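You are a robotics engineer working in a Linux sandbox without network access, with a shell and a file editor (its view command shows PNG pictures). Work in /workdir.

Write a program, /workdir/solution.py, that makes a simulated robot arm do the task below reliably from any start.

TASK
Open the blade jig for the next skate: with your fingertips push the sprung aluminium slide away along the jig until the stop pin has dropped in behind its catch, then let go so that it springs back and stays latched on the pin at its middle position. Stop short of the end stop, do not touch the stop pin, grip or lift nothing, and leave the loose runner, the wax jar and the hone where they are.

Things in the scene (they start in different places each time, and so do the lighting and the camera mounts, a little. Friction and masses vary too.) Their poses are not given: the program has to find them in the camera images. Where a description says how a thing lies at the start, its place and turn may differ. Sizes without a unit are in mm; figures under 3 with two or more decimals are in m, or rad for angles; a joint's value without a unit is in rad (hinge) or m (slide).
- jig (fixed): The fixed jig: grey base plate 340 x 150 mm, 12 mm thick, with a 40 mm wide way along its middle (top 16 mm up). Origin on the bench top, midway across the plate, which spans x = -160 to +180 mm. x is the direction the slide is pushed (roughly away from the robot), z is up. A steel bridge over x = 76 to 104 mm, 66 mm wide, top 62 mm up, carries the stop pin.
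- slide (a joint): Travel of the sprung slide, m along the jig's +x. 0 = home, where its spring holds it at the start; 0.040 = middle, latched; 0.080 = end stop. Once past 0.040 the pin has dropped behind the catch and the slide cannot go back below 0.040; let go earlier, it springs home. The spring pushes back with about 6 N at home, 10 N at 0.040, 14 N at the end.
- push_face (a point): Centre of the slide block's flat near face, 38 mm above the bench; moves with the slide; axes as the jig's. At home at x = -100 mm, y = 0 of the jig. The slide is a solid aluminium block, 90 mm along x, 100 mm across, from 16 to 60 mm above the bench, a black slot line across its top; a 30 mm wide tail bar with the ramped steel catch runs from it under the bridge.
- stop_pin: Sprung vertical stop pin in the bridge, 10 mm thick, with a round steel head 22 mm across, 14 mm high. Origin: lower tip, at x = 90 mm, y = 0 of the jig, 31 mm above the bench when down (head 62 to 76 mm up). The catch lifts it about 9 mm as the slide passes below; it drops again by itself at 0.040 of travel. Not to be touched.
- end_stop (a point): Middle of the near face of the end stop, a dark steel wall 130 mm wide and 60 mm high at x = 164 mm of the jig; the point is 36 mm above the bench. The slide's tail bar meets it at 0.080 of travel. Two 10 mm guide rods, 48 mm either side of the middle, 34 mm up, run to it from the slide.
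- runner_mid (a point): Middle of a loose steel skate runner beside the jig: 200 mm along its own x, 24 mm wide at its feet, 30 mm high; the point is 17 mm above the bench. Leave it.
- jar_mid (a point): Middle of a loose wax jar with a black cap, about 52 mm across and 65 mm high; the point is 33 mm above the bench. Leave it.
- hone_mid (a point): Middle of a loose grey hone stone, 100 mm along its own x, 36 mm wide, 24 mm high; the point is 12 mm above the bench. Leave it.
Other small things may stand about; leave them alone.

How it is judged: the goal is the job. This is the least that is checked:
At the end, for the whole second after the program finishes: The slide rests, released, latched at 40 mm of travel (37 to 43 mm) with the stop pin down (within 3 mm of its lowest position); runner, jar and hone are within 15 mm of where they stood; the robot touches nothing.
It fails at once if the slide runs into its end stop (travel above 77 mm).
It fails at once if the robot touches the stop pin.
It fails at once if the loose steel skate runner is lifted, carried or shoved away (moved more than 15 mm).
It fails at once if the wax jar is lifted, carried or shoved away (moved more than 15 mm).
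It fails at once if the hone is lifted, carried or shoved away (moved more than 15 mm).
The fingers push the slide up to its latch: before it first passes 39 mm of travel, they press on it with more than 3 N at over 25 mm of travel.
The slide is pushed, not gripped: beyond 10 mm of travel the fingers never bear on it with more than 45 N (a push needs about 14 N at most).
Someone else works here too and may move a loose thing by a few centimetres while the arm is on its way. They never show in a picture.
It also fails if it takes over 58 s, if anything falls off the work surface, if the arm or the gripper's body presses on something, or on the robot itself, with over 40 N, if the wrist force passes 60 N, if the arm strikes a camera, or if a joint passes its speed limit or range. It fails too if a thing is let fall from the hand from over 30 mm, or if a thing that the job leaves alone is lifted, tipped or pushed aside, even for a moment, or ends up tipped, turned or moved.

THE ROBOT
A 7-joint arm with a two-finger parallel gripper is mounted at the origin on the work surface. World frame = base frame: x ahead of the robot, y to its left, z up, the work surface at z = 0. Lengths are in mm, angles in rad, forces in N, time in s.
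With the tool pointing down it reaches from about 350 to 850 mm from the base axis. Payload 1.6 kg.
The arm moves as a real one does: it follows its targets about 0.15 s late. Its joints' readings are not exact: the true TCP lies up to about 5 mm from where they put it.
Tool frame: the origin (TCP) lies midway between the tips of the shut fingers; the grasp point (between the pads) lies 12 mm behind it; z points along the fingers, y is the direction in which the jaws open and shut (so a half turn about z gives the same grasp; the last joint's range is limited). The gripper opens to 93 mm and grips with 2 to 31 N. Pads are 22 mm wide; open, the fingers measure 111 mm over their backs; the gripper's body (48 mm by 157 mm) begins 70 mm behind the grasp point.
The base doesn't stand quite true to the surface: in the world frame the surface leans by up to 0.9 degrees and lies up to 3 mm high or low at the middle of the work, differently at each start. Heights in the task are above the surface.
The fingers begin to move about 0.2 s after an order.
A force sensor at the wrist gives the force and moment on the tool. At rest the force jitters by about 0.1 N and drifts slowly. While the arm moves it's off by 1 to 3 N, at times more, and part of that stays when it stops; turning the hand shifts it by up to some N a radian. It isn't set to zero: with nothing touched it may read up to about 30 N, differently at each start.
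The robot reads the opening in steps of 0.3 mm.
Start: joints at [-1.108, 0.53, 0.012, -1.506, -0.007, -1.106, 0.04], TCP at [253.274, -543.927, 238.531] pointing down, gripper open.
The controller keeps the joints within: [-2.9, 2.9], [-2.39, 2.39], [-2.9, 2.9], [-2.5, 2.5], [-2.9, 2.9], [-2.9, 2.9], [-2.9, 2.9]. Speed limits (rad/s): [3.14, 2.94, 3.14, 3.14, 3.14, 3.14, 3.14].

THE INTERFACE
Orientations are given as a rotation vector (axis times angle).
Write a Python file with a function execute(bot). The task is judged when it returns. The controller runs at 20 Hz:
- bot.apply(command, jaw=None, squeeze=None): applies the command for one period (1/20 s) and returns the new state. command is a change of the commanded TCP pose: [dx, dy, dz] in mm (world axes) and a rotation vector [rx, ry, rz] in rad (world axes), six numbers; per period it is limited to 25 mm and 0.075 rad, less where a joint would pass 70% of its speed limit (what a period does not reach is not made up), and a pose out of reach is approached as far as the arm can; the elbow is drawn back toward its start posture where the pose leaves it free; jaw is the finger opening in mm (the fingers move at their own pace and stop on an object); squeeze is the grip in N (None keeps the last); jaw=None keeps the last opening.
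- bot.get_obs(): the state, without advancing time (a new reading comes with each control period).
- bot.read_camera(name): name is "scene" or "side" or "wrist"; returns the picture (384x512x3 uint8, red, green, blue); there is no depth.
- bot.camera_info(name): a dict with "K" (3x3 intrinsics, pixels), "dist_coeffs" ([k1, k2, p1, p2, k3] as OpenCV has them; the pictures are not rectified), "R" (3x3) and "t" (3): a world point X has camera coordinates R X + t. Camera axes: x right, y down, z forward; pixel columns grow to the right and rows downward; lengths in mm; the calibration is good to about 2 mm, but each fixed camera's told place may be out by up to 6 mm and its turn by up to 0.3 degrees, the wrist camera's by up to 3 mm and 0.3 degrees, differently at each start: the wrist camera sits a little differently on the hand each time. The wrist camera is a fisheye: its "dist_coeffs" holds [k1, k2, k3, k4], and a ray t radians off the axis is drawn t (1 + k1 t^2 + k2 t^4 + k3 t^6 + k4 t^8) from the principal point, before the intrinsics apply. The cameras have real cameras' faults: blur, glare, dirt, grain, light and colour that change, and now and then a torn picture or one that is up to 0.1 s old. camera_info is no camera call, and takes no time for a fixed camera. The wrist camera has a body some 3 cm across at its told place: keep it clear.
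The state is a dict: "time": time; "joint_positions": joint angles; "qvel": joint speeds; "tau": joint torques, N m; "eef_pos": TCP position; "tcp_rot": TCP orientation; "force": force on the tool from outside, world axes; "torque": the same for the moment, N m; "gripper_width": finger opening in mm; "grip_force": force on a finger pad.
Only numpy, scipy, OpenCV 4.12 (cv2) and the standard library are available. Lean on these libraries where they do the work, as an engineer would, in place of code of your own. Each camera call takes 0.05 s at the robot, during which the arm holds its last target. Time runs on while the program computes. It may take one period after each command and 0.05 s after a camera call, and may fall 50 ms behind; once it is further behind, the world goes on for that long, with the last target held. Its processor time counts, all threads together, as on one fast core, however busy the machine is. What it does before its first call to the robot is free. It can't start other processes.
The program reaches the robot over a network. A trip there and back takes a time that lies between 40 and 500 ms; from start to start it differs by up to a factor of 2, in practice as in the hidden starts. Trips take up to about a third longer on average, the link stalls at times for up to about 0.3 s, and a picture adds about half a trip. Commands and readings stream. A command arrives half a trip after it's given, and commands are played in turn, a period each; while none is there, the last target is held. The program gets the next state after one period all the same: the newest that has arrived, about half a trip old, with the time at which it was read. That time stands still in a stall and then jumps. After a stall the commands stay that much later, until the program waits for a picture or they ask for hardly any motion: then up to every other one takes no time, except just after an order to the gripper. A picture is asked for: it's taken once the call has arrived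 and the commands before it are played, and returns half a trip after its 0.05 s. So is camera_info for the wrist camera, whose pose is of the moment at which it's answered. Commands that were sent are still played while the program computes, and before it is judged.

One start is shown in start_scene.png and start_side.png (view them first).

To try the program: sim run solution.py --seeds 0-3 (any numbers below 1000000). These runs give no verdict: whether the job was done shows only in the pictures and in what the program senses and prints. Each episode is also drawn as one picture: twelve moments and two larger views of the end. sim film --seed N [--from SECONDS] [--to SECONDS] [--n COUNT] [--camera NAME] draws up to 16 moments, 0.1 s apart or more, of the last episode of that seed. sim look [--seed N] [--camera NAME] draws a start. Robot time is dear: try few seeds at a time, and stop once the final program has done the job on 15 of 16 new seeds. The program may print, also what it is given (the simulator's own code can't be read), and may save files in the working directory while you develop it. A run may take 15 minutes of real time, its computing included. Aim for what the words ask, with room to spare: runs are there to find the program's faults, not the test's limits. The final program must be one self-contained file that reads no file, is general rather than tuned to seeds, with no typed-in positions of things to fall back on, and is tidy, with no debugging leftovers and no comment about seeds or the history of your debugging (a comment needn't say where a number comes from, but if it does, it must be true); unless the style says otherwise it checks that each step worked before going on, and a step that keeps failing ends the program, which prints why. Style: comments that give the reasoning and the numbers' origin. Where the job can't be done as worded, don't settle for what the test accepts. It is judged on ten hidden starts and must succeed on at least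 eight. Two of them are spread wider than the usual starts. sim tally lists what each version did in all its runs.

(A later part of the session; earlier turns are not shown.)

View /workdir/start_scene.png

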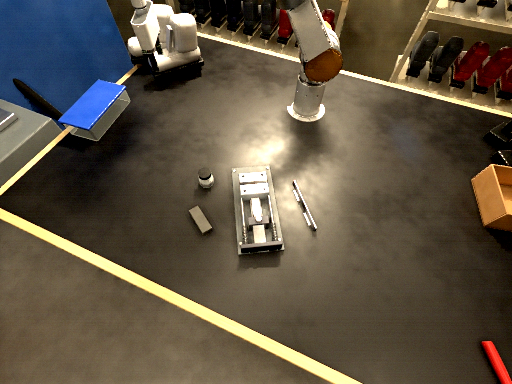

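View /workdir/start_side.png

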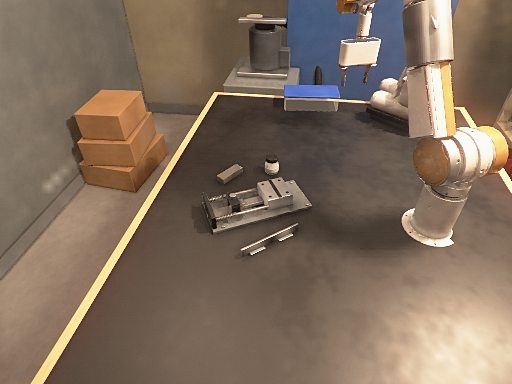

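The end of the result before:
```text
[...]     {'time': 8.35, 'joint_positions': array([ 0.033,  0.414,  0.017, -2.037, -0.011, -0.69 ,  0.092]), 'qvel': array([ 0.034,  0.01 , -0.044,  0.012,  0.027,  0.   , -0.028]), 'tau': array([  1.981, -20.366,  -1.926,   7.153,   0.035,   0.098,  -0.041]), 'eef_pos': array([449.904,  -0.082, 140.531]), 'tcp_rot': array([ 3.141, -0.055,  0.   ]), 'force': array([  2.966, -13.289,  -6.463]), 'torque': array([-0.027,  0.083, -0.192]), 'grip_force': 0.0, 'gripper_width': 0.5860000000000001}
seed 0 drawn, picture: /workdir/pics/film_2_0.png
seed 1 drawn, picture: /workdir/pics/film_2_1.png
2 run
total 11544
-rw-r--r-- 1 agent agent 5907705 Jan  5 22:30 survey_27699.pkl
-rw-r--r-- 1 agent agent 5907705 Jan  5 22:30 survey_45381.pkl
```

```bash
cd /workdir; python3 -c "
import cv2,numpy as np,pickle,glob
rows=[]
for f in sorted(glob.glob('data/survey*')):
    r=pickle.load(open(f,'rb'))
    rows.append(np.hstack([cv2.resize(r[i][1][...,::-1],None,fx=2,fy=2,interpolation=cv2.INTER_CUBIC) for i in (5,7)]))
cv2.imwrite('m.png',np.vstack(rows))"
```

View /workdir/m.png

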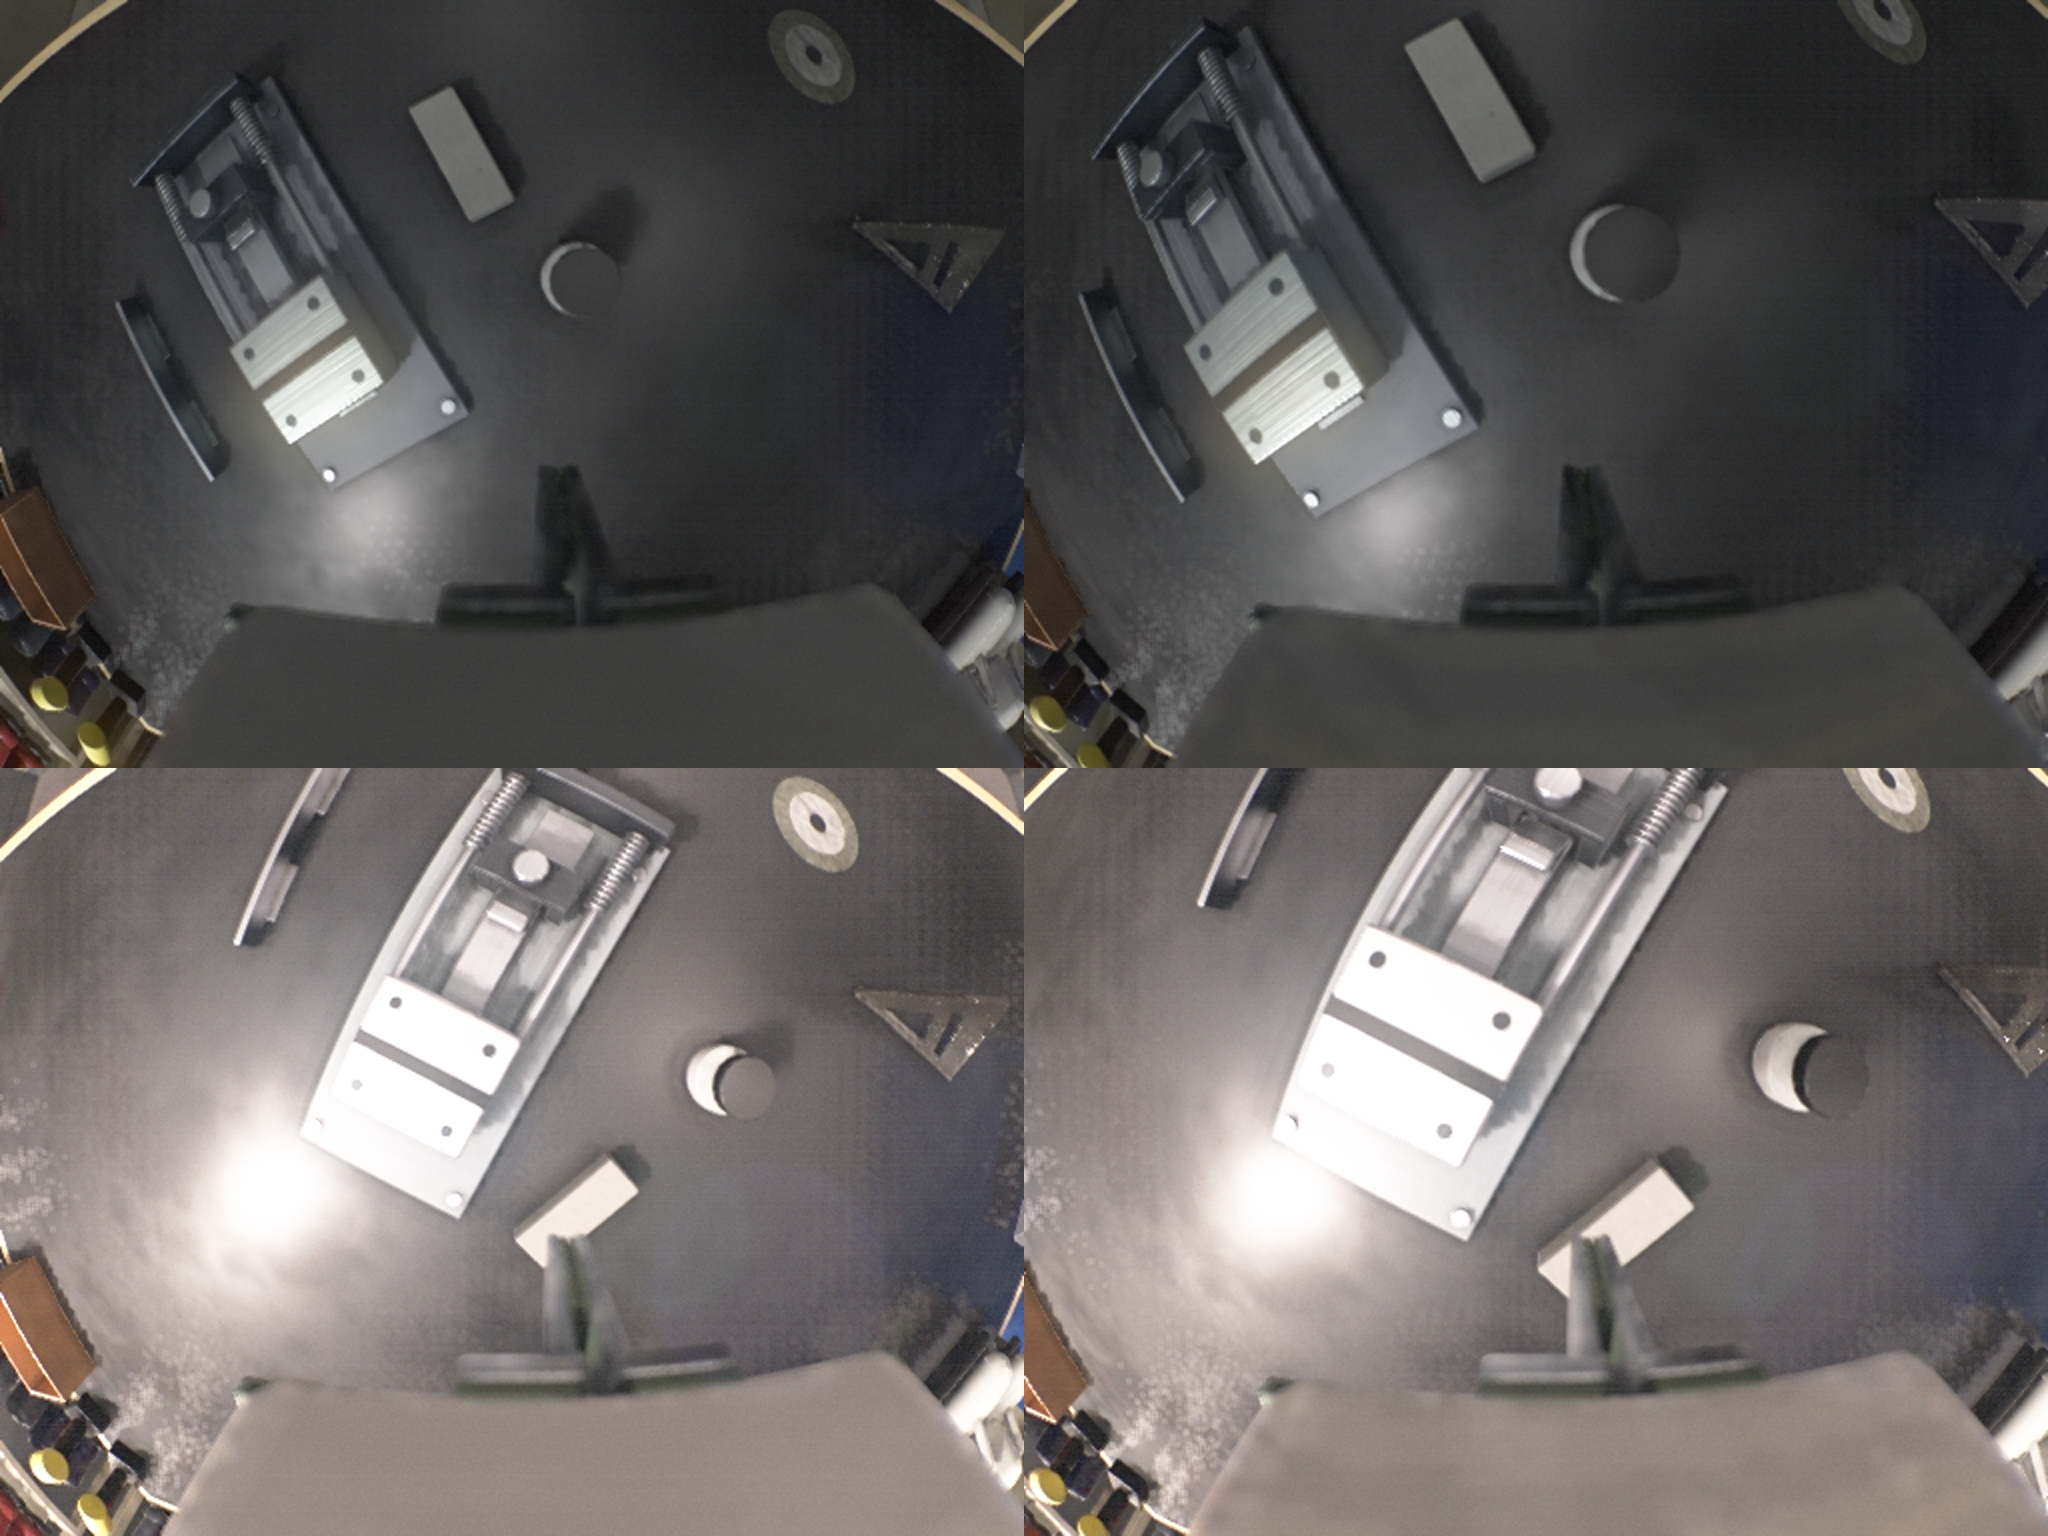

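```bash
cd /workdir; cat > meas.py <<'E'
import cv2,numpy as np,pickle,glob
from scipy.optimize import least_squares
np.set_printoptions(precision=2,suppress=True)
def proj(n,ci,X):
    P=(X.reshape(-1,3)@ci['R'].T+ci['t']).reshape(-1,1,3)
    f=cv2.fisheye.projectPoints if n=='wrist' else cv2.projectPoints
    return f(P,np.zeros(3),np.zeros(3),ci['K'],ci['dist_coeffs'])[0].reshape(X.shape[:-1]+(2,))
pts=[[[(291,421),(358,376),(314,303),(249,354)],[(231,436),(308,380),(252,287),(181,353)]],
[[(356,317),(446,363),(489,282),(395,234)],[(303,302),(420,362),(478,252),(353,191)]]]
rows=[]
for f,p in zip(sorted(glob.glob('data/survey*')),pts):
    r=pickle.load(open(f,'rb')); p=(np.array(p)-.5)/2
    X=least_squares(lambda X:np.r_[[proj('wrist',r[i][2],X.reshape(4,3))-p[k] for k,i in enumerate((5,7))]].ravel(),np.tile([500,100,60.],4)).x.reshape(4,3)
    print(X,np.linalg.norm(X-np.roll(X,1,0),axis=1))
    c=X.mean(0);u=(X[2]+X[3]-X[0]-X[1]);u[2]=0;u/=np.linalg.norm(u);v=np.cross([0,0,1],u);print(c+55*u,np.degrees(np.arctan2(u[1],u[0])))
    gx,gy=np.meshgrid(np.arange(-200,200,.5),np.arange(100,-100,-.5))
    for i in (5,0,1):
        row=[]
        for z in (60,12):
            W=c+(gx[...,None]+55)*u+gy[...,None]*v+[0,0,z-60]
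            m=proj(r[i][0],r[i][2],W).astype('f4')
            row.append(cv2.remap(r[i][1][...,::-1],m,None,cv2.INTER_CUBIC))
        rows.append(np.hstack(row))
cv2.imwrite('m.png',np.vstack(rows[:3]));cv2.imwrite('m2.png',np.vstack(rows[3:]))
cv2.imwrite('m3.png',cv2.resize(r[8][1][60:260,180:380,::-1],None,fx=5,fy=5,interpolation=cv2.INTER_CUBIC))
E
python3 meas.py
```

View /workdir/m.png

View /workdir/m2.png

View /workdir/m3.png

```text
[[441.22 189.19  64.11]
 [472.26 130.04  60.27]
 [526.52 155.8   64.52]
 [494.22 217.58  63.07]] [60.14 66.91 60.22 69.73]
[532.65 197.94  62.99] 26.788948523771303
[[514.81 124.85  64.44]
 [477.85  66.47  55.87]
 [532.12  33.15  63.82]
 [567.76  93.03  64.8 ]] [61.77 69.61 64.18 69.69]
[570.14  50.82  62.23] -31.278245448254687
```

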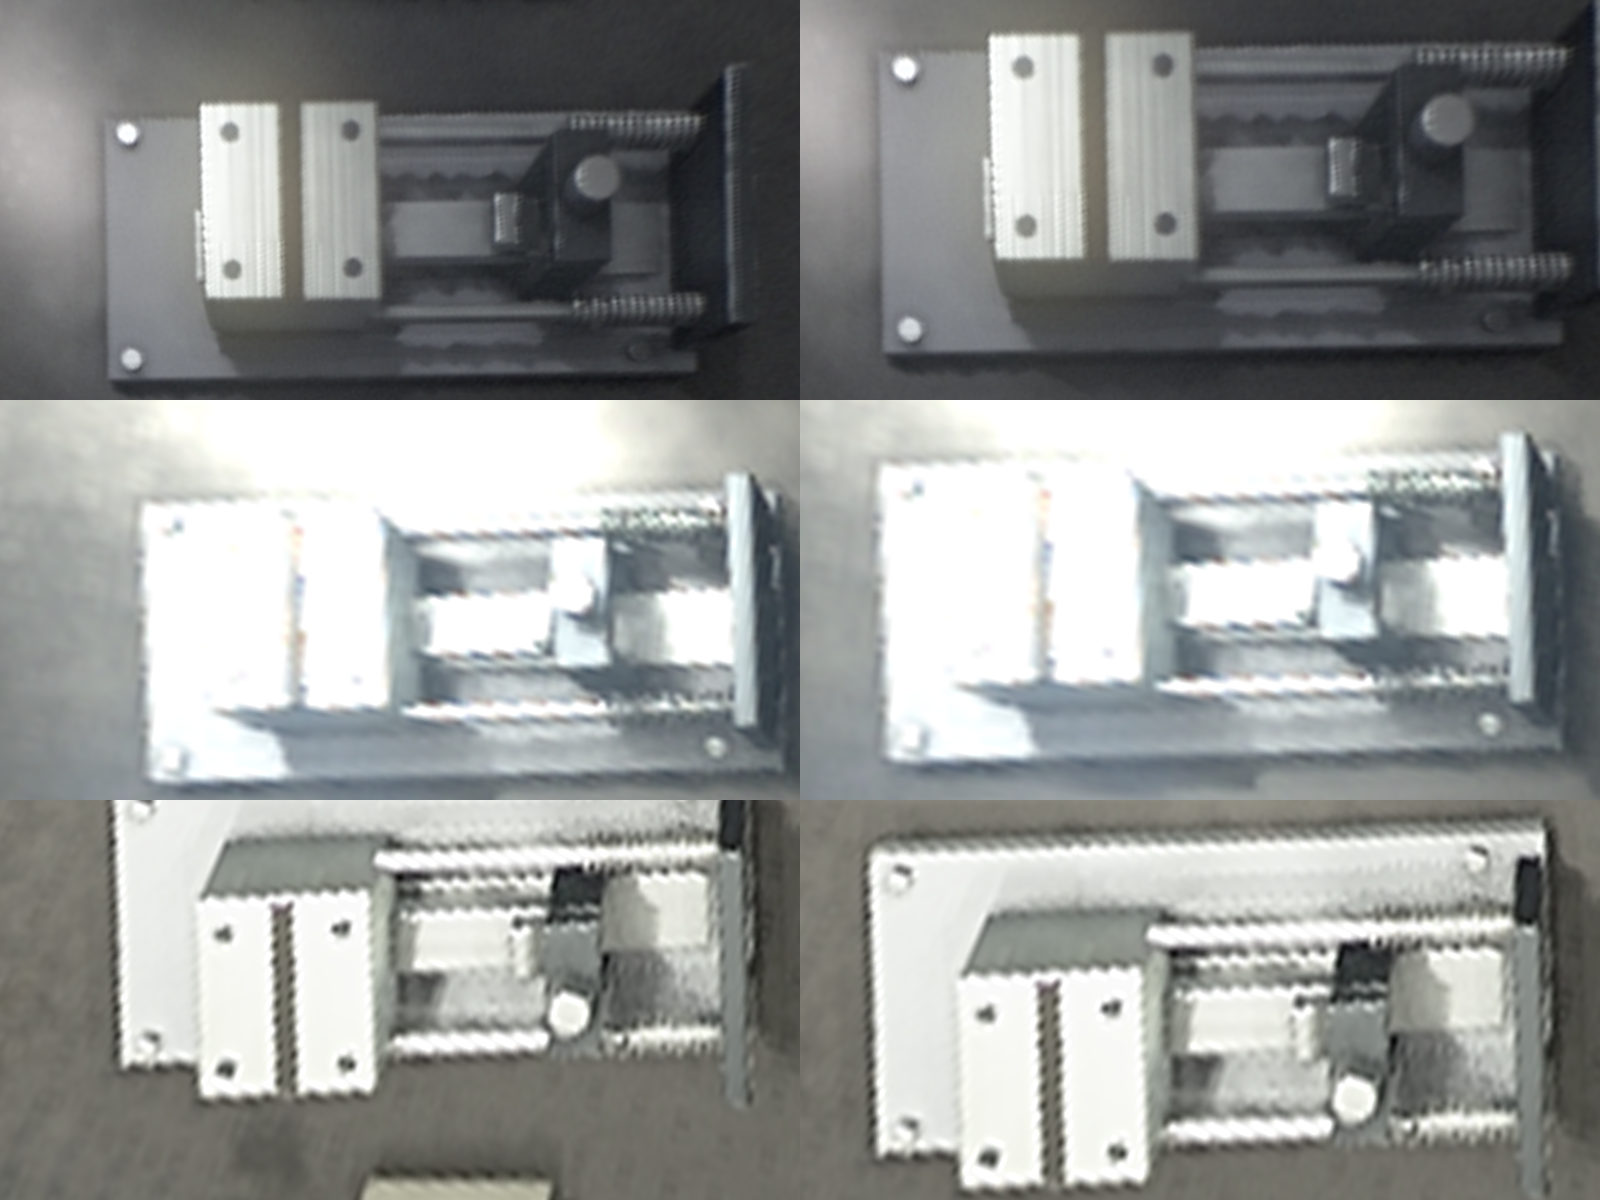

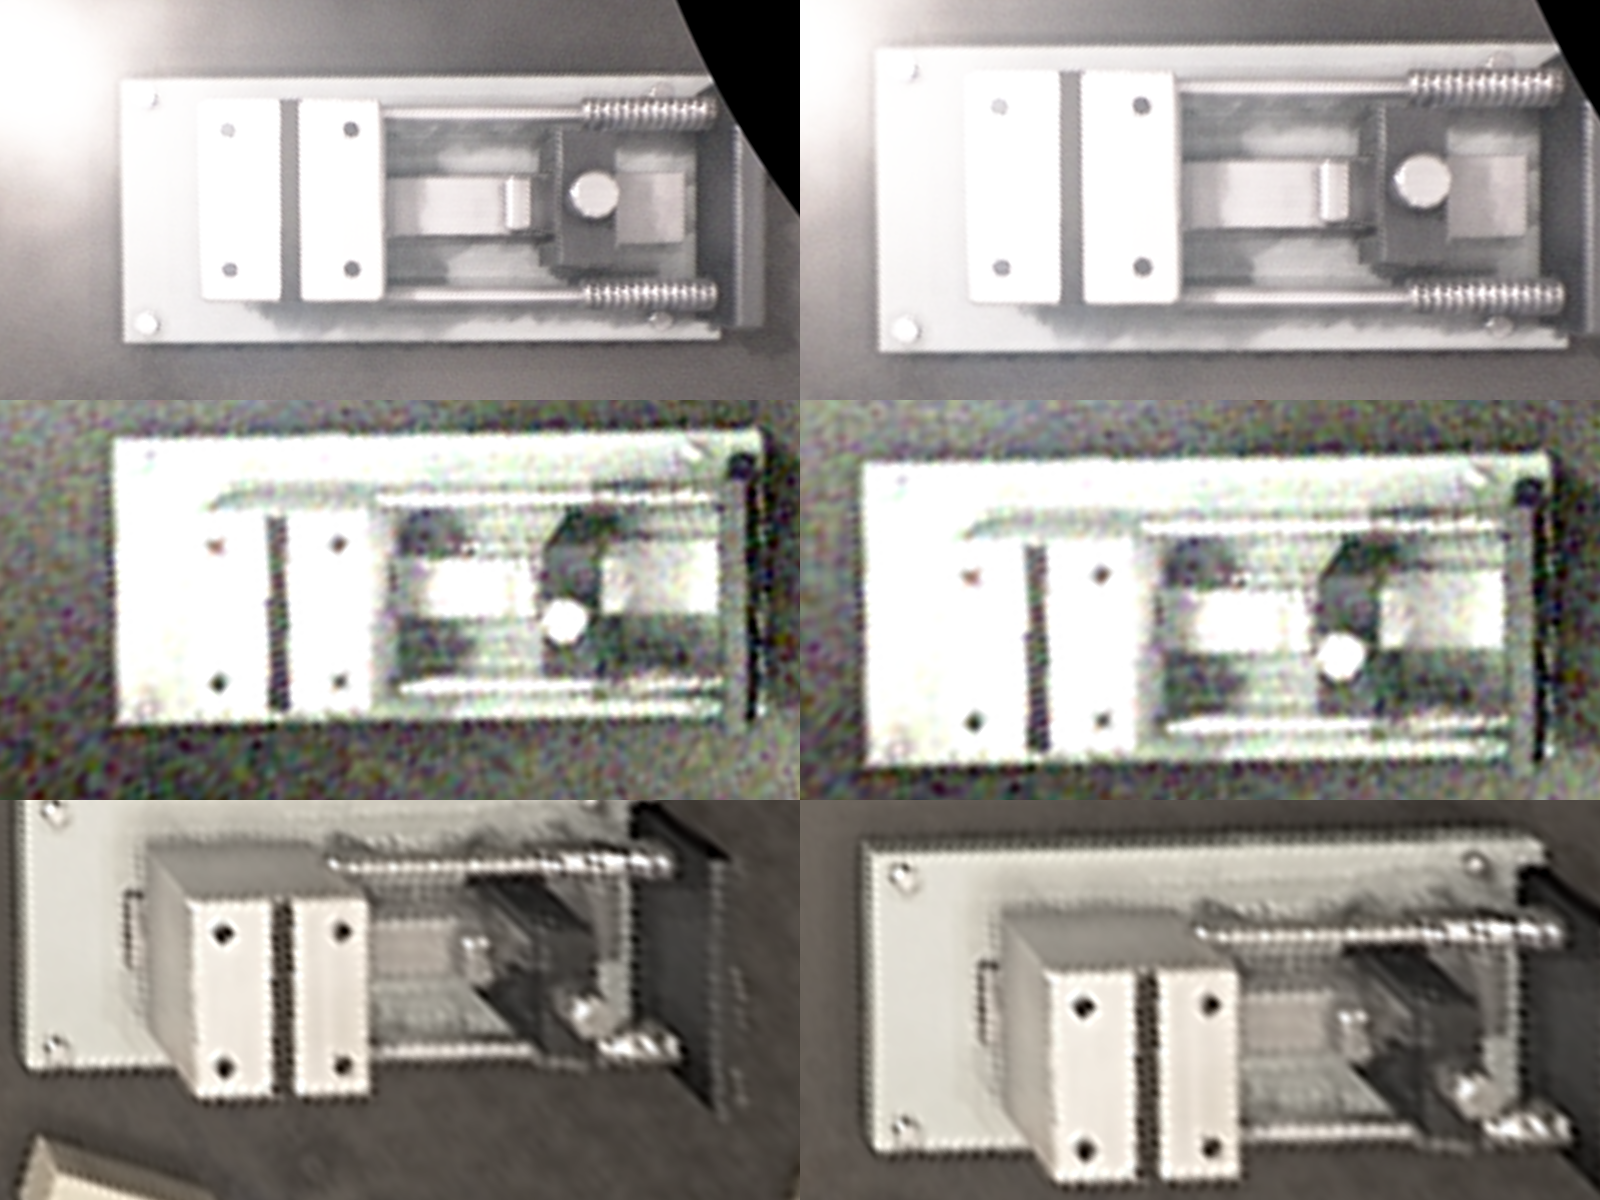

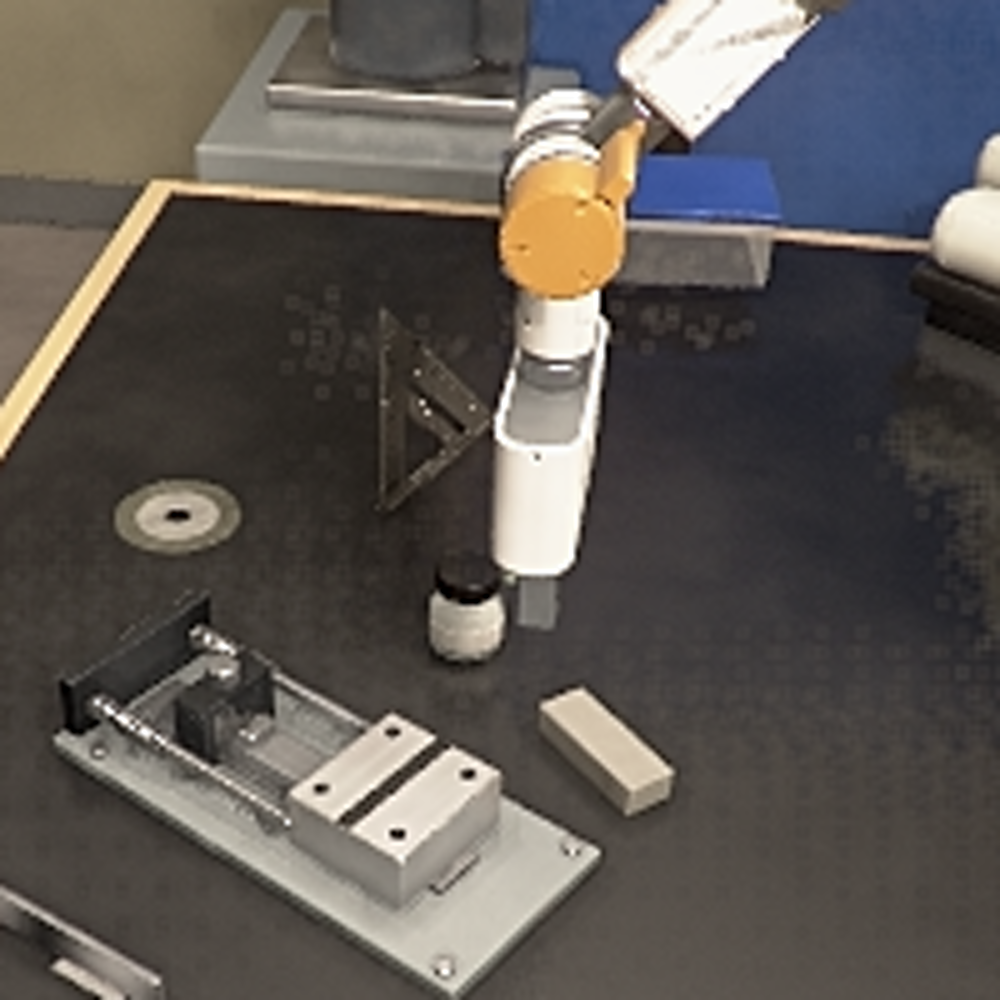

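```bash
cd /workdir; cat > solution.py <<'E'
"""Open the blade jig: push the sprung slide past its catch and let it settle on the pin.

1. The two fixed cameras find the jig roughly, by its outline.
2. The wrist camera measures the slide from above, by its slot, screws and rim.
3. The shut fingertips go down behind the slide and push it a short way. Force and
   picture must both say that it moves; then they push on to between catch and end stop.
4. The fingers back off gently and rise, and the wrist camera checks the latch.

Units are mm, rad, N and s. "Given" marks a figure from the task or the robot's description.
"""
from collections import namedtuple

import cv2
import numpy as np
from scipy.ndimage import gaussian_filter1d, map_coordinates
from scipy.optimize import least_squares
from scipy.spatial.transform import Rotation

# The jig, in its own frame (given).
PLATE_X, PLATE_HALF_Y, PLATE_TOP = (-160.0, 180.0), 75.0, 12.0
SLIDE_X, SLIDE_HALF_Y, SLIDE_TOP = (-100.0, -10.0), 50.0, 60.0
FACE_X, FACE_Z = SLIDE_X[0], 38.0
SLIDE_MID_X = sum(SLIDE_X) / 2
LATCH_TRAVEL, LATCH_TOLERANCE = 40.0, 3.0
# Dark marks on the slide's top, about its middle (measured in rectified wrist pictures).
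SLOT_HALF_X, SCREW_X, SCREW_Y, SCREW_RADIUS = 5.0, 30.0, 34.5, 4.5

# The push.
PAD_HALF_WIDTH = 11.0        # the 22 mm pads (given) push edge-on, this far ahead of the TCP
LEAN = np.radians(10)        # tips lead, so the fingers' shanks clear the slide's rim by 4 mm
STAND_OFF = 20.0             # gap to the face going down: over twice arm (5) + camera (3) error
TRIAL_TRAVEL = 18.0          # surely touching despite those errors, still well short of the catch
PUSH_TRAVELS = (54.0, 62.0)  # first and second try: 14 mm or more inside the given 40 to 77
PUSH_SPEED = 18.0            # mm/s; the link's delay lets the arm run on for up to about 1 s
SPRING_FELT = 3.5            # half the spring's given force at the trial travel
PUSH_LIMIT = 25.0            # spring 14 + sensor error 3 + margin, well below the 45 allowed
TOUCH_LIMIT = 8.0            # in free air; the sensor alone may be off by 3 or more in motion

# Free motion.
TRANSIT_Z = 260.0            # a little above the start height, clear of all on the bench
LOOK_Z = 125.0               # tips 49 mm above the pin's head; about 1 mm a pixel on the slide
PERIOD = 0.05                # given
TIME_LIMIT = 58.0            # given

View = namedtuple("View", "grey info fisheye")


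class StepFailed(Exception):
    """A step did not work; the message says why."""


# ---------------------------------------------------------------- geometry

def turn(yaw):
    return Rotation.from_rotvec([0.0, 0.0, yaw])


def to_world(jig, points):
    """Jig frame to world. A jig pose is [x, y, z, yaw]; the bench's lean of under
    1 degree comes to less than 1 mm over the push and is left out."""
    return turn(jig[3]).apply(points) + jig[:3]


def to_jig(jig, points):
    return turn(-jig[3]).apply(points - jig[:3])


def shifted(jig, travel):
    """The pose of a jig whose slide, at home, would lie where this one's does at `travel`."""
    return np.r_[to_world(jig, [travel, 0.0, 0.0]), jig[3]]


# ---------------------------------------------------------------- edge models
# A model has a row per edge point: position, then the unit normal toward the brighter
# side. Edges and their polarity outlast changes of light, colour and glare.

def line_edge(a, b, z, normal, spacing=3.0):
    count = int(np.hypot(*np.subtract(b, a)) / spacing)
    return np.array([[*p, z, *normal, 0.0] for p in np.linspace(a, b, count)[1:-1]])


def bright_rectangle(x_range, half_y, z):
    x0, x1 = x_range
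    return np.vstack([line_edge((x0, -half_y), (x0, half_y), z, (1, 0)),
                      line_edge((x1, -half_y), (x1, half_y), z, (-1, 0)),
                      line_edge((x0, -half_y), (x1, -half_y), z, (0, 1)),
                      line_edge((x0, half_y), (x1, half_y), z, (0, -1))])


def slot_edges():
    return np.vstack([line_edge((SLIDE_MID_X + side * SLOT_HALF_X, -SLIDE_HALF_Y),
                                (SLIDE_MID_X + side * SLOT_HALF_X, SLIDE_HALF_Y),
                                SLIDE_TOP, (side, 0)) for side in (-1, 1)])


def screw_edges():
    angles = np.linspace(0, 2 * np.pi, 12, endpoint=False)
    outward = np.c_[np.cos(angles), np.sin(angles), np.zeros(len(angles))]
    centres = [(SLIDE_MID_X + i * SCREW_X, j * SCREW_Y, SLIDE_TOP)
               for i in (-1, 1) for j in (-1, 1)]
    return np.vstack([np.c_[centre + SCREW_RADIUS * outward, outward] for centre in centres])


PLATE_EDGES = bright_rectangle(PLATE_X, PLATE_HALF_Y, PLATE_TOP)
SLIDE_OUTLINE = np.vstack([bright_rectangle(SLIDE_X, SLIDE_HALF_Y, SLIDE_TOP), slot_edges()])
SLIDE_EDGES = np.vstack([SLIDE_OUTLINE, screw_edges()])


# ---------------------------------------------------------------- vision

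def take_view(bot, name):
    """A picture with its calibration. The arm must be at rest for the wrist camera."""
    grey = cv2.cvtColor(bot.read_camera(name), cv2.COLOR_RGB2GRAY).astype(np.float32)
    info = {key: np.asarray(value) for key, value in bot.camera_info(name).items()}
    return View(cv2.GaussianBlur(grey, (0, 0), 0.6), info, name == "wrist")


def brightness(view, points):
    """Grey values at world points (..., 3); NaN outside the picture."""
    info = view.info
    in_camera = points.reshape(-1, 1, 3) @ info["R"].T + info["t"]
    project = cv2.fisheye.projectPoints if view.fisheye else cv2.projectPoints
    pixels = project(in_camera, np.zeros(3), np.zeros(3), info["K"], info["dist_coeffs"])[0]
    rows_cols = pixels.reshape(-1, 2).T[::-1]
    return map_coordinates(view.grey, rows_cols, order=1, cval=np.nan).reshape(points.shape[:-1])


def edge_field(view, xs, ys, z):
    """Brightness gradient on a level grid at height z, squashed to at most unit length
    so that a glaring edge counts no more than a modest one."""
    gx, gy = np.meshgrid(xs, ys)
    plan = brightness(view, np.dstack([gx, gy, np.full_like(gx, z)]))
    gradient = np.nan_to_num(np.dstack([cv2.Sobel(plan, cv2.CV_32F, 1, 0, scale=1 / 8),
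                                        cv2.Sobel(plan, cv2.CV_32F, 0, 1, scale=1 / 8)]))
    size = np.linalg.norm(gradient, axis=2, keepdims=True)
    grain = 2.0 + 2.0 * np.median(size)  # most of the grid has no edge, so the median is noise
    return (gradient / np.hypot(size, grain)).astype(np.float32)


def search(views, models, xs, ys, z, yaws, pivot_x=0.0):
    """Try every grid place for the jig's point (pivot_x, 0), at every yaw.

    Each model lies in one level plane and is matched in the pictures rectified to it.
    Returns the best jig pose, its score (1 = every edge seen in every view) and the best
    score more than a slide's width away from it.
    """
    cell = xs[1] - xs[0]
    scores = np.zeros((len(yaws), len(ys), len(xs)), np.float32)
    for model in models:
        field = np.mean([edge_field(view, xs, ys, z + model[0, 2]) for view in views], axis=0)
        field = cv2.GaussianBlur(field, (0, 0), 0.7)  # slack for the steps in place and yaw
        points = model[:, :3] - [pivot_x, 0.0, 0.0]
        half = int(np.hypot(points[:, 0], points[:, 1]).max() / cell) + 1
        field = np.pad(field, ((half, half), (half, half), (0, 0)))
        for score, yaw in zip(scores, yaws):
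            col, row = np.rint(turn(yaw).apply(points)[:, :2] / cell).astype(int).T + half
            template = np.zeros((2 * half + 1, 2 * half + 1, 2), np.float32)
            np.add.at(template, (row, col), turn(yaw).apply(model[:, 3:])[:, :2])
            score += cv2.matchTemplate(field, template, cv2.TM_CCORR) / (len(model) * len(models))
    k, row, col = np.unravel_index(scores.argmax(), scores.shape)
    far = np.hypot(xs - xs[col], (ys - ys[row])[:, None]) > 2 * SLIDE_HALF_Y
    pose = shifted(np.array([xs[col], ys[row], z, yaws[k]]), -pivot_x)
    return pose, scores[k, row, col], scores[:, far].max(initial=0.0)


def search_bench(views):
    """Search all that the arm reaches ahead of it; the jig points roughly away (given)."""
    cell = 4.0  # about one pixel of the fixed cameras
    return search(views, [PLATE_EDGES, SLIDE_OUTLINE], np.arange(300.0, 900.0, cell),
                  np.arange(-520.0, 520.0, cell), 0.0, np.radians(np.arange(-78, 79, 3)))


def find_jig(bot):
    """Rough jig pose. More pictures are averaged in while the match is in doubt;
    the wrist camera has the last word before anything is touched."""
    views = []
    for _ in range(3):
        views += [take_view(bot, "scene"), take_view(bot, "side")]
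        jig, score, rival = search_bench(views)
        if score > 1.4 * rival:
            break
    print(f"jig near ({jig[0]:.0f}, {jig[1]:.0f}), turned {np.degrees(jig[3]):.0f} deg "
          f"(match {score:.2f}, next best {rival:.2f})")
    return jig


def fit_edges(view, pose, reach):
    """Move the slide model onto the edges found within `reach` along its normals.
    Returns the new pose and the share of the model that then lies on an edge."""
    points = to_world(pose, SLIDE_EDGES[:, :3])
    normals = turn(pose[3]).apply(SLIDE_EDGES[:, 3:])
    step = 0.2
    offsets = np.arange(-reach, reach + step / 2, step)
    profiles = brightness(view, points[:, None] + offsets[:, None] * normals[:, None])
    slopes = np.nan_to_num(gaussian_filter1d(profiles, 0.6 / step, axis=1, order=1)) / step
    found = slopes.max(axis=1) > 3.0  # grey levels a mm; less is grain or shading
    if found.mean() < 0.25:
        return pose, 0.0
    eye = -view.info["R"].T @ view.info["t"]
    rays = (points + offsets[slopes.argmax(axis=1), None] * normals - eye)[found]

    def misfit(values):
        # Height follows from the pattern's size. The fifth value is how far bright areas
        # bleed into dark ones, which would otherwise pass for a larger, nearer slide.
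        model = to_world(values[:4], SLIDE_EDGES[found, :3])
        seen = eye + rays * (model[:, 2:] - eye[2]) / rays[:, 2:]
        return np.sum((seen - model) * normals[found], axis=1) + values[4]

    fit = least_squares(misfit, np.r_[pose, 0.0], loss="cauchy", f_scale=0.5, x_scale="jac")
    return fit.x[:4], np.sum(np.abs(fit.fun) < 0.8) / len(SLIDE_EDGES)


def locate_slide(view, guess, span, yaw_span):
    """The jig pose that puts a slide at home where the wrist picture shows the slide,
    sought within `span` mm and `yaw_span` degrees of `guess`; None if it isn't clear."""
    centre = to_world(guess, [SLIDE_MID_X, 0.0, 0.0])
    margin = span + 70.0  # the slide's half diagonal is 67
    grid = np.arange(-margin, margin, 1.5)
    yaws = guess[3] + np.radians(np.arange(-yaw_span, yaw_span + 1, 2))
    pose = search([view], [SLIDE_EDGES], centre[0] + grid, centre[1] + grid, guess[2], yaws,
                  SLIDE_MID_X)[0]
    for reach in (4.0, 3.0):
        pose, share = fit_edges(view, pose, reach)
    # By chance about 0.8 / 3.0 of the points would fit. The given errors in the bench's
    # height and lean, the arm and the camera add up to about 15 mm of height.
    return pose if share > 0.5 and abs(pose[2]) < 15.0 else None


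def measure_travel(bot, jig, expected):
    """The slide's travel as the wrist camera sees it, or None if two pictures fail."""
    for _ in range(2):
        pose = locate_slide(take_view(bot, "wrist"), shifted(jig, expected), 50.0, 0)
        if pose is not None:
            along, across, _ = to_jig(jig, to_world(pose, [SLIDE_MID_X, 0.0, 0.0]))
            if abs(across) < 5.0:  # it can't leave its way; more than the arm's error is a misread
                return along - SLIDE_MID_X
    return None


# ---------------------------------------------------------------- motion

class Arm:
    """Smooth, force-guarded moves. Readings come late, so each move is planned from the
    commanded pose and compared with the readings only once the arm is at rest."""

    def __init__(self, bot):
        self.bot = bot
        self.state = bot.apply(np.zeros(6), jaw=0.0, squeeze=10.0)  # shut: one stiff pusher
        self.position = np.array(self.state["eef_pos"], float)
        self.rotation = Rotation.from_rotvec(self.state["tcp_rot"])
        self.tare()

    def tare(self):
        self.force_zero = np.array(self.state["force"], float)

    def force(self):
        return self.state["force"] - self.force_zero

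    def settle(self):
        # This call returns only when all commands are played, however slow the link.
        self.bot.camera_info("wrist")
        for _ in range(8):  # 0.4 s, nearly three times the arm's given lag
            self.state = self.bot.apply(np.zeros(6))

    def glide(self, goal, speed, force_limit, rotation=None, via=None):
        """Send an eased move at a mean `speed`: straight, or bent toward `via`."""
        start, start_rotation = self.position, self.rotation
        via = (start + goal) / 2 if via is None else via
        swing = np.zeros(3) if rotation is None else (rotation * start_rotation.inv()).as_rotvec()
        length = np.linalg.norm(via - start) + np.linalg.norm(goal - via)
        # A mean 0.6 rad/s peaks under 1 rad/s; the controller cuts commands at 1.5 rad/s.
        duration = max(length / speed, np.linalg.norm(swing) / 0.6, 0.4)
        for phase in np.linspace(0.0, np.pi, int(duration / PERIOD) + 1)[1:]:
            s = (1 - np.cos(phase)) / 2
            position = (1 - s) ** 2 * start + 2 * s * (1 - s) * via + s ** 2 * goal
            turned = Rotation.from_rotvec(s * swing) * start_rotation
            self.state = self.bot.apply(np.r_[position - self.position,
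                                              (turned * self.rotation.inv()).as_rotvec()])
            self.position, self.rotation = position, turned
            self.guard(force_limit)

    def guard(self, force_limit):
        load = np.linalg.norm(self.force())
        if load > force_limit:
            raise StepFailed(f"unexpected force of {load:.0f} N on the hand")

    def move(self, goal, speed, force_limit, rotation=None):
        """Glide, come to rest and check that the arm arrived."""
        self.glide(goal, speed, force_limit, rotation)
        for _ in range(3):
            self.settle()
            self.guard(force_limit)
            miss = np.linalg.norm(self.state["eef_pos"] - goal)
            if miss < 4.0:  # small beside the push's 14 mm of margin
                return
        raise StepFailed(f"the arm stays {miss:.0f} mm from {np.round(goal)}")


def hand_rotation(jig):
    """Fingers down, side by side across the jig, with the wrist camera over the slide."""
    # Leaning draws the wrist, some 400 mm up the tool, toward the base. Lean less where
    # that would bring it inside the arm's given inner reach of 350 mm.
    room = np.hypot(*tcp_at(jig, -STAND_OFF)[:2]) - 350.0
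    lean = np.clip(room / 400.0, LEAN / 4, LEAN)
    return Rotation.from_euler("xyz", [np.pi, -lean, jig[3]])


def tcp_at(jig, travel, height=FACE_Z - PAD_HALF_WIDTH * np.sin(LEAN), aside=0.0):
    """Where the TCP is when the tips' leading corner holds the slide at `travel`
    (by default in the centre of its face)."""
    return to_world(jig, [FACE_X + travel - PAD_HALF_WIDTH, aside, height])


# ---------------------------------------------------------------- the job

def look_from_above(arm, jig):
    """Visit one viewpoint after another; the ones aside move glare off the slide."""
    for aside in (0.0, 70.0, -70.0):
        arm.move(tcp_at(jig, -STAND_OFF, LOOK_Z, aside), 110.0, PUSH_LIMIT, hand_rotation(jig))
        yield


def approach(arm, jig):
    """Cross the bench high up, in an arc that keeps its distance from the base."""
    goal = tcp_at(jig, -STAND_OFF, TRANSIT_Z)
    ends = np.array([arm.position, goal])
    middle = ends.mean(axis=0)[:2]
    radius = np.hypot(ends[:, 0], ends[:, 1]).mean()
    # The curve gets half way to its control point, so put that twice as far out.
    via = np.r_[middle * (2 * radius / np.linalg.norm(middle) - 1), TRANSIT_Z]
    arm.glide(goal, 250.0, PUSH_LIMIT, hand_rotation(jig), via)


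def refine_jig(arm, rough):
    """The jig's pose from two wrist pictures that agree, since one may be torn."""
    for _ in look_from_above(arm, rough):
        poses = []
        for _ in range(3):
            pose = locate_slide(take_view(arm.bot, "wrist"), rough, 60.0, 10)
            if pose is None:
                continue
            for other in poses:
                if (np.linalg.norm(pose[:3] - other[:3]) < 2.5
                        and abs(pose[3] - other[3]) < np.radians(1)):
                    jig = (pose + other) / 2
                    print(f"jig at {np.round(jig[:3], 1)}, turned {np.degrees(jig[3]):.1f} deg")
                    return jig
            poses.append(pose)
    raise StepFailed("the wrist camera finds no slide where the fixed cameras put the jig")


def spring_force(arm, jig):
    return -turn(-jig[3]).apply(arm.force())[0]


def push(arm, jig, travel):
    """Go down behind the slide and push it to `travel`."""
    if arm.state["gripper_width"] > 3.0:
        raise StepFailed("the fingers did not shut")
    arm.tare()
    arm.move(tcp_at(jig, -STAND_OFF), 50.0, TOUCH_LIMIT)
    arm.tare()

    arm.move(tcp_at(jig, TRIAL_TRAVEL), PUSH_SPEED, PUSH_LIMIT)
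    felt = spring_force(arm, jig)
    if felt < SPRING_FELT:
        raise StepFailed(f"only {felt:.1f} N where the slide's spring should be felt")
    # The picture shows how far the slide really went, which takes the camera's and the
    # arm's errors (8 mm together) out of the rest. Without it the margin still covers them.
    seen = measure_travel(arm.bot, jig, TRIAL_TRAVEL)
    shortfall = 0.0 if seen is None else TRIAL_TRAVEL - seen
    print(f"trial push: {felt:.1f} N, slide " + ("not seen" if seen is None else f"at {seen:.1f} mm"))
    if abs(shortfall) > 10.0:
        raise StepFailed("the slide does not move with the fingers")

    arm.move(tcp_at(jig, travel + shortfall), PUSH_SPEED, PUSH_LIMIT)
    felt = spring_force(arm, jig)
    print(f"pushed to {travel:.0f} mm: {felt:.1f} N")
    if felt < SPRING_FELT:
        raise StepFailed("the fingers lost the slide")


def let_go(arm, jig):
    """Back off slowly, so the catch meets the pin without a bang, and rise. This is also
    the way out after a fault, so no force stops it."""
    along, _, height = to_jig(jig, arm.position)
    released = LATCH_TRAVEL - 10.0  # past the catch by more than the 8 mm of error
    if along + PAD_HALF_WIDTH - FACE_X > released:
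        arm.glide(tcp_at(jig, released, height), PUSH_SPEED, np.inf)
    # Go all the way back first: an unlatched slide follows the tips and must not snap home.
    arm.glide(tcp_at(jig, -STAND_OFF, height), 50.0, np.inf)
    arm.glide(tcp_at(jig, -STAND_OFF, LOOK_Z), 110.0, np.inf)


def resting_travel(arm, jig):
    """Where the released slide stands. It can rest only latched or at home, so any other
    reading is taken again from the next viewpoint."""
    travel = None
    for _ in look_from_above(arm, jig):
        travel = measure_travel(arm.bot, jig, LATCH_TRAVEL)
        if travel is not None and min(abs(travel), abs(travel - LATCH_TRAVEL)) < LATCH_TOLERANCE:
            return travel
    raise StepFailed("can't see the released slide" if travel is None else
                     f"the slide rests at {travel:.1f} mm, neither latched nor at home")


def open_jig(arm):
    rough = find_jig(arm.bot)
    approach(arm, rough)
    jig = refine_jig(arm, rough)
    for travel in PUSH_TRAVELS:
        began = arm.bot.get_obs()["time"]
        arm.glide(tcp_at(jig, -STAND_OFF, LOOK_Z), 110.0, PUSH_LIMIT, hand_rotation(jig))
        try:
            push(arm, jig, travel)
        finally:
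            let_go(arm, jig)
        rest = resting_travel(arm, jig)
        if abs(rest - LATCH_TRAVEL) < LATCH_TOLERANCE:
            print(f"done: the released slide is latched at {rest:.1f} mm")
            return
        print("the slide sprang home")
        now = arm.bot.get_obs()["time"]
        if now + 1.2 * (now - began) > TIME_LIMIT:  # the next push is a little longer
            raise StepFailed("the slide did not latch and there is no time for another push")
    raise StepFailed("the slide does not latch")


def execute(bot):
    arm = Arm(bot)
    try:
        open_jig(arm)
    except StepFailed as reason:
        print(f"stopped: {reason}")
        arm.settle()
E
cat > off.py <<'E'
import pickle,glob,time,numpy as np,cv2
from solution import *
np.set_printoptions(precision=2,suppress=True)
def V(n,im,ci): return View(cv2.GaussianBlur(cv2.cvtColor(im,cv2.COLOR_RGB2GRAY).astype('f4'),(0,0),.6),ci,n=='wrist')
if __name__=='__main__':
  for f in sorted(glob.glob('data/survey*')):
    r=pickle.load(open(f,'rb')); v=[V(*x[:3]) for x in r]
    for s in (v[:1],v[1:2],v[:2]):
        t=time.process_time(); j=search_bench(s); print(j,time.process_time()-t)
    for i in (5,6,7):
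        t=time.process_time(); p=locate_slide(v[i],j[0],60,10); print(p,fit_edges(v[i],p,3)[1],time.process_time()-t)
E
python3 off.py
```

```text
(array([532.  , 196.  ,   0.  ,   0.47]), np.float32(0.48505127), np.float32(0.3545129)) 0.4435518500000001
(array([528.  , 196.  ,   0.  ,   0.47]), np.float32(0.74556506), np.float32(0.2956245)) 0.42660456000000013
(array([532.  , 196.  ,   0.  ,   0.47]), np.float32(0.57535434), np.float32(0.2599699)) 0.45185761999999996
[531.24 201.42  -1.38   0.49] 0.7807017543859649 0.06354005999999979
[531.31 201.2   -1.5    0.49] 0.8201754385964912 0.06089805000000004
[531.83 200.65   0.62   0.49] 0.8070175438596491 0.06009690999999995
(array([560.  ,  48.  ,   0.  ,  -0.52]), np.float32(0.6833825), np.float32(0.3563128)) 0.42084204000000014
(array([568.  ,  52.  ,   0.  ,  -0.52]), np.float32(0.7447927), np.float32(0.29440573)) 0.42589361000000014
(array([564.  ,  52.  ,   0.  ,  -0.52]), np.float32(0.63714147), np.float32(0.22864437)) 0.4506926299999998
[570.72  51.21   3.83  -0.54] 0.7236842105263158 0.06956616999999987
[570.91  50.9    4.3   -0.54] 0.7105263157894737 0.06247576999999982
[570.95  50.53   4.58  -0.54] 0.7280701754385965 0.06298475000000003
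```

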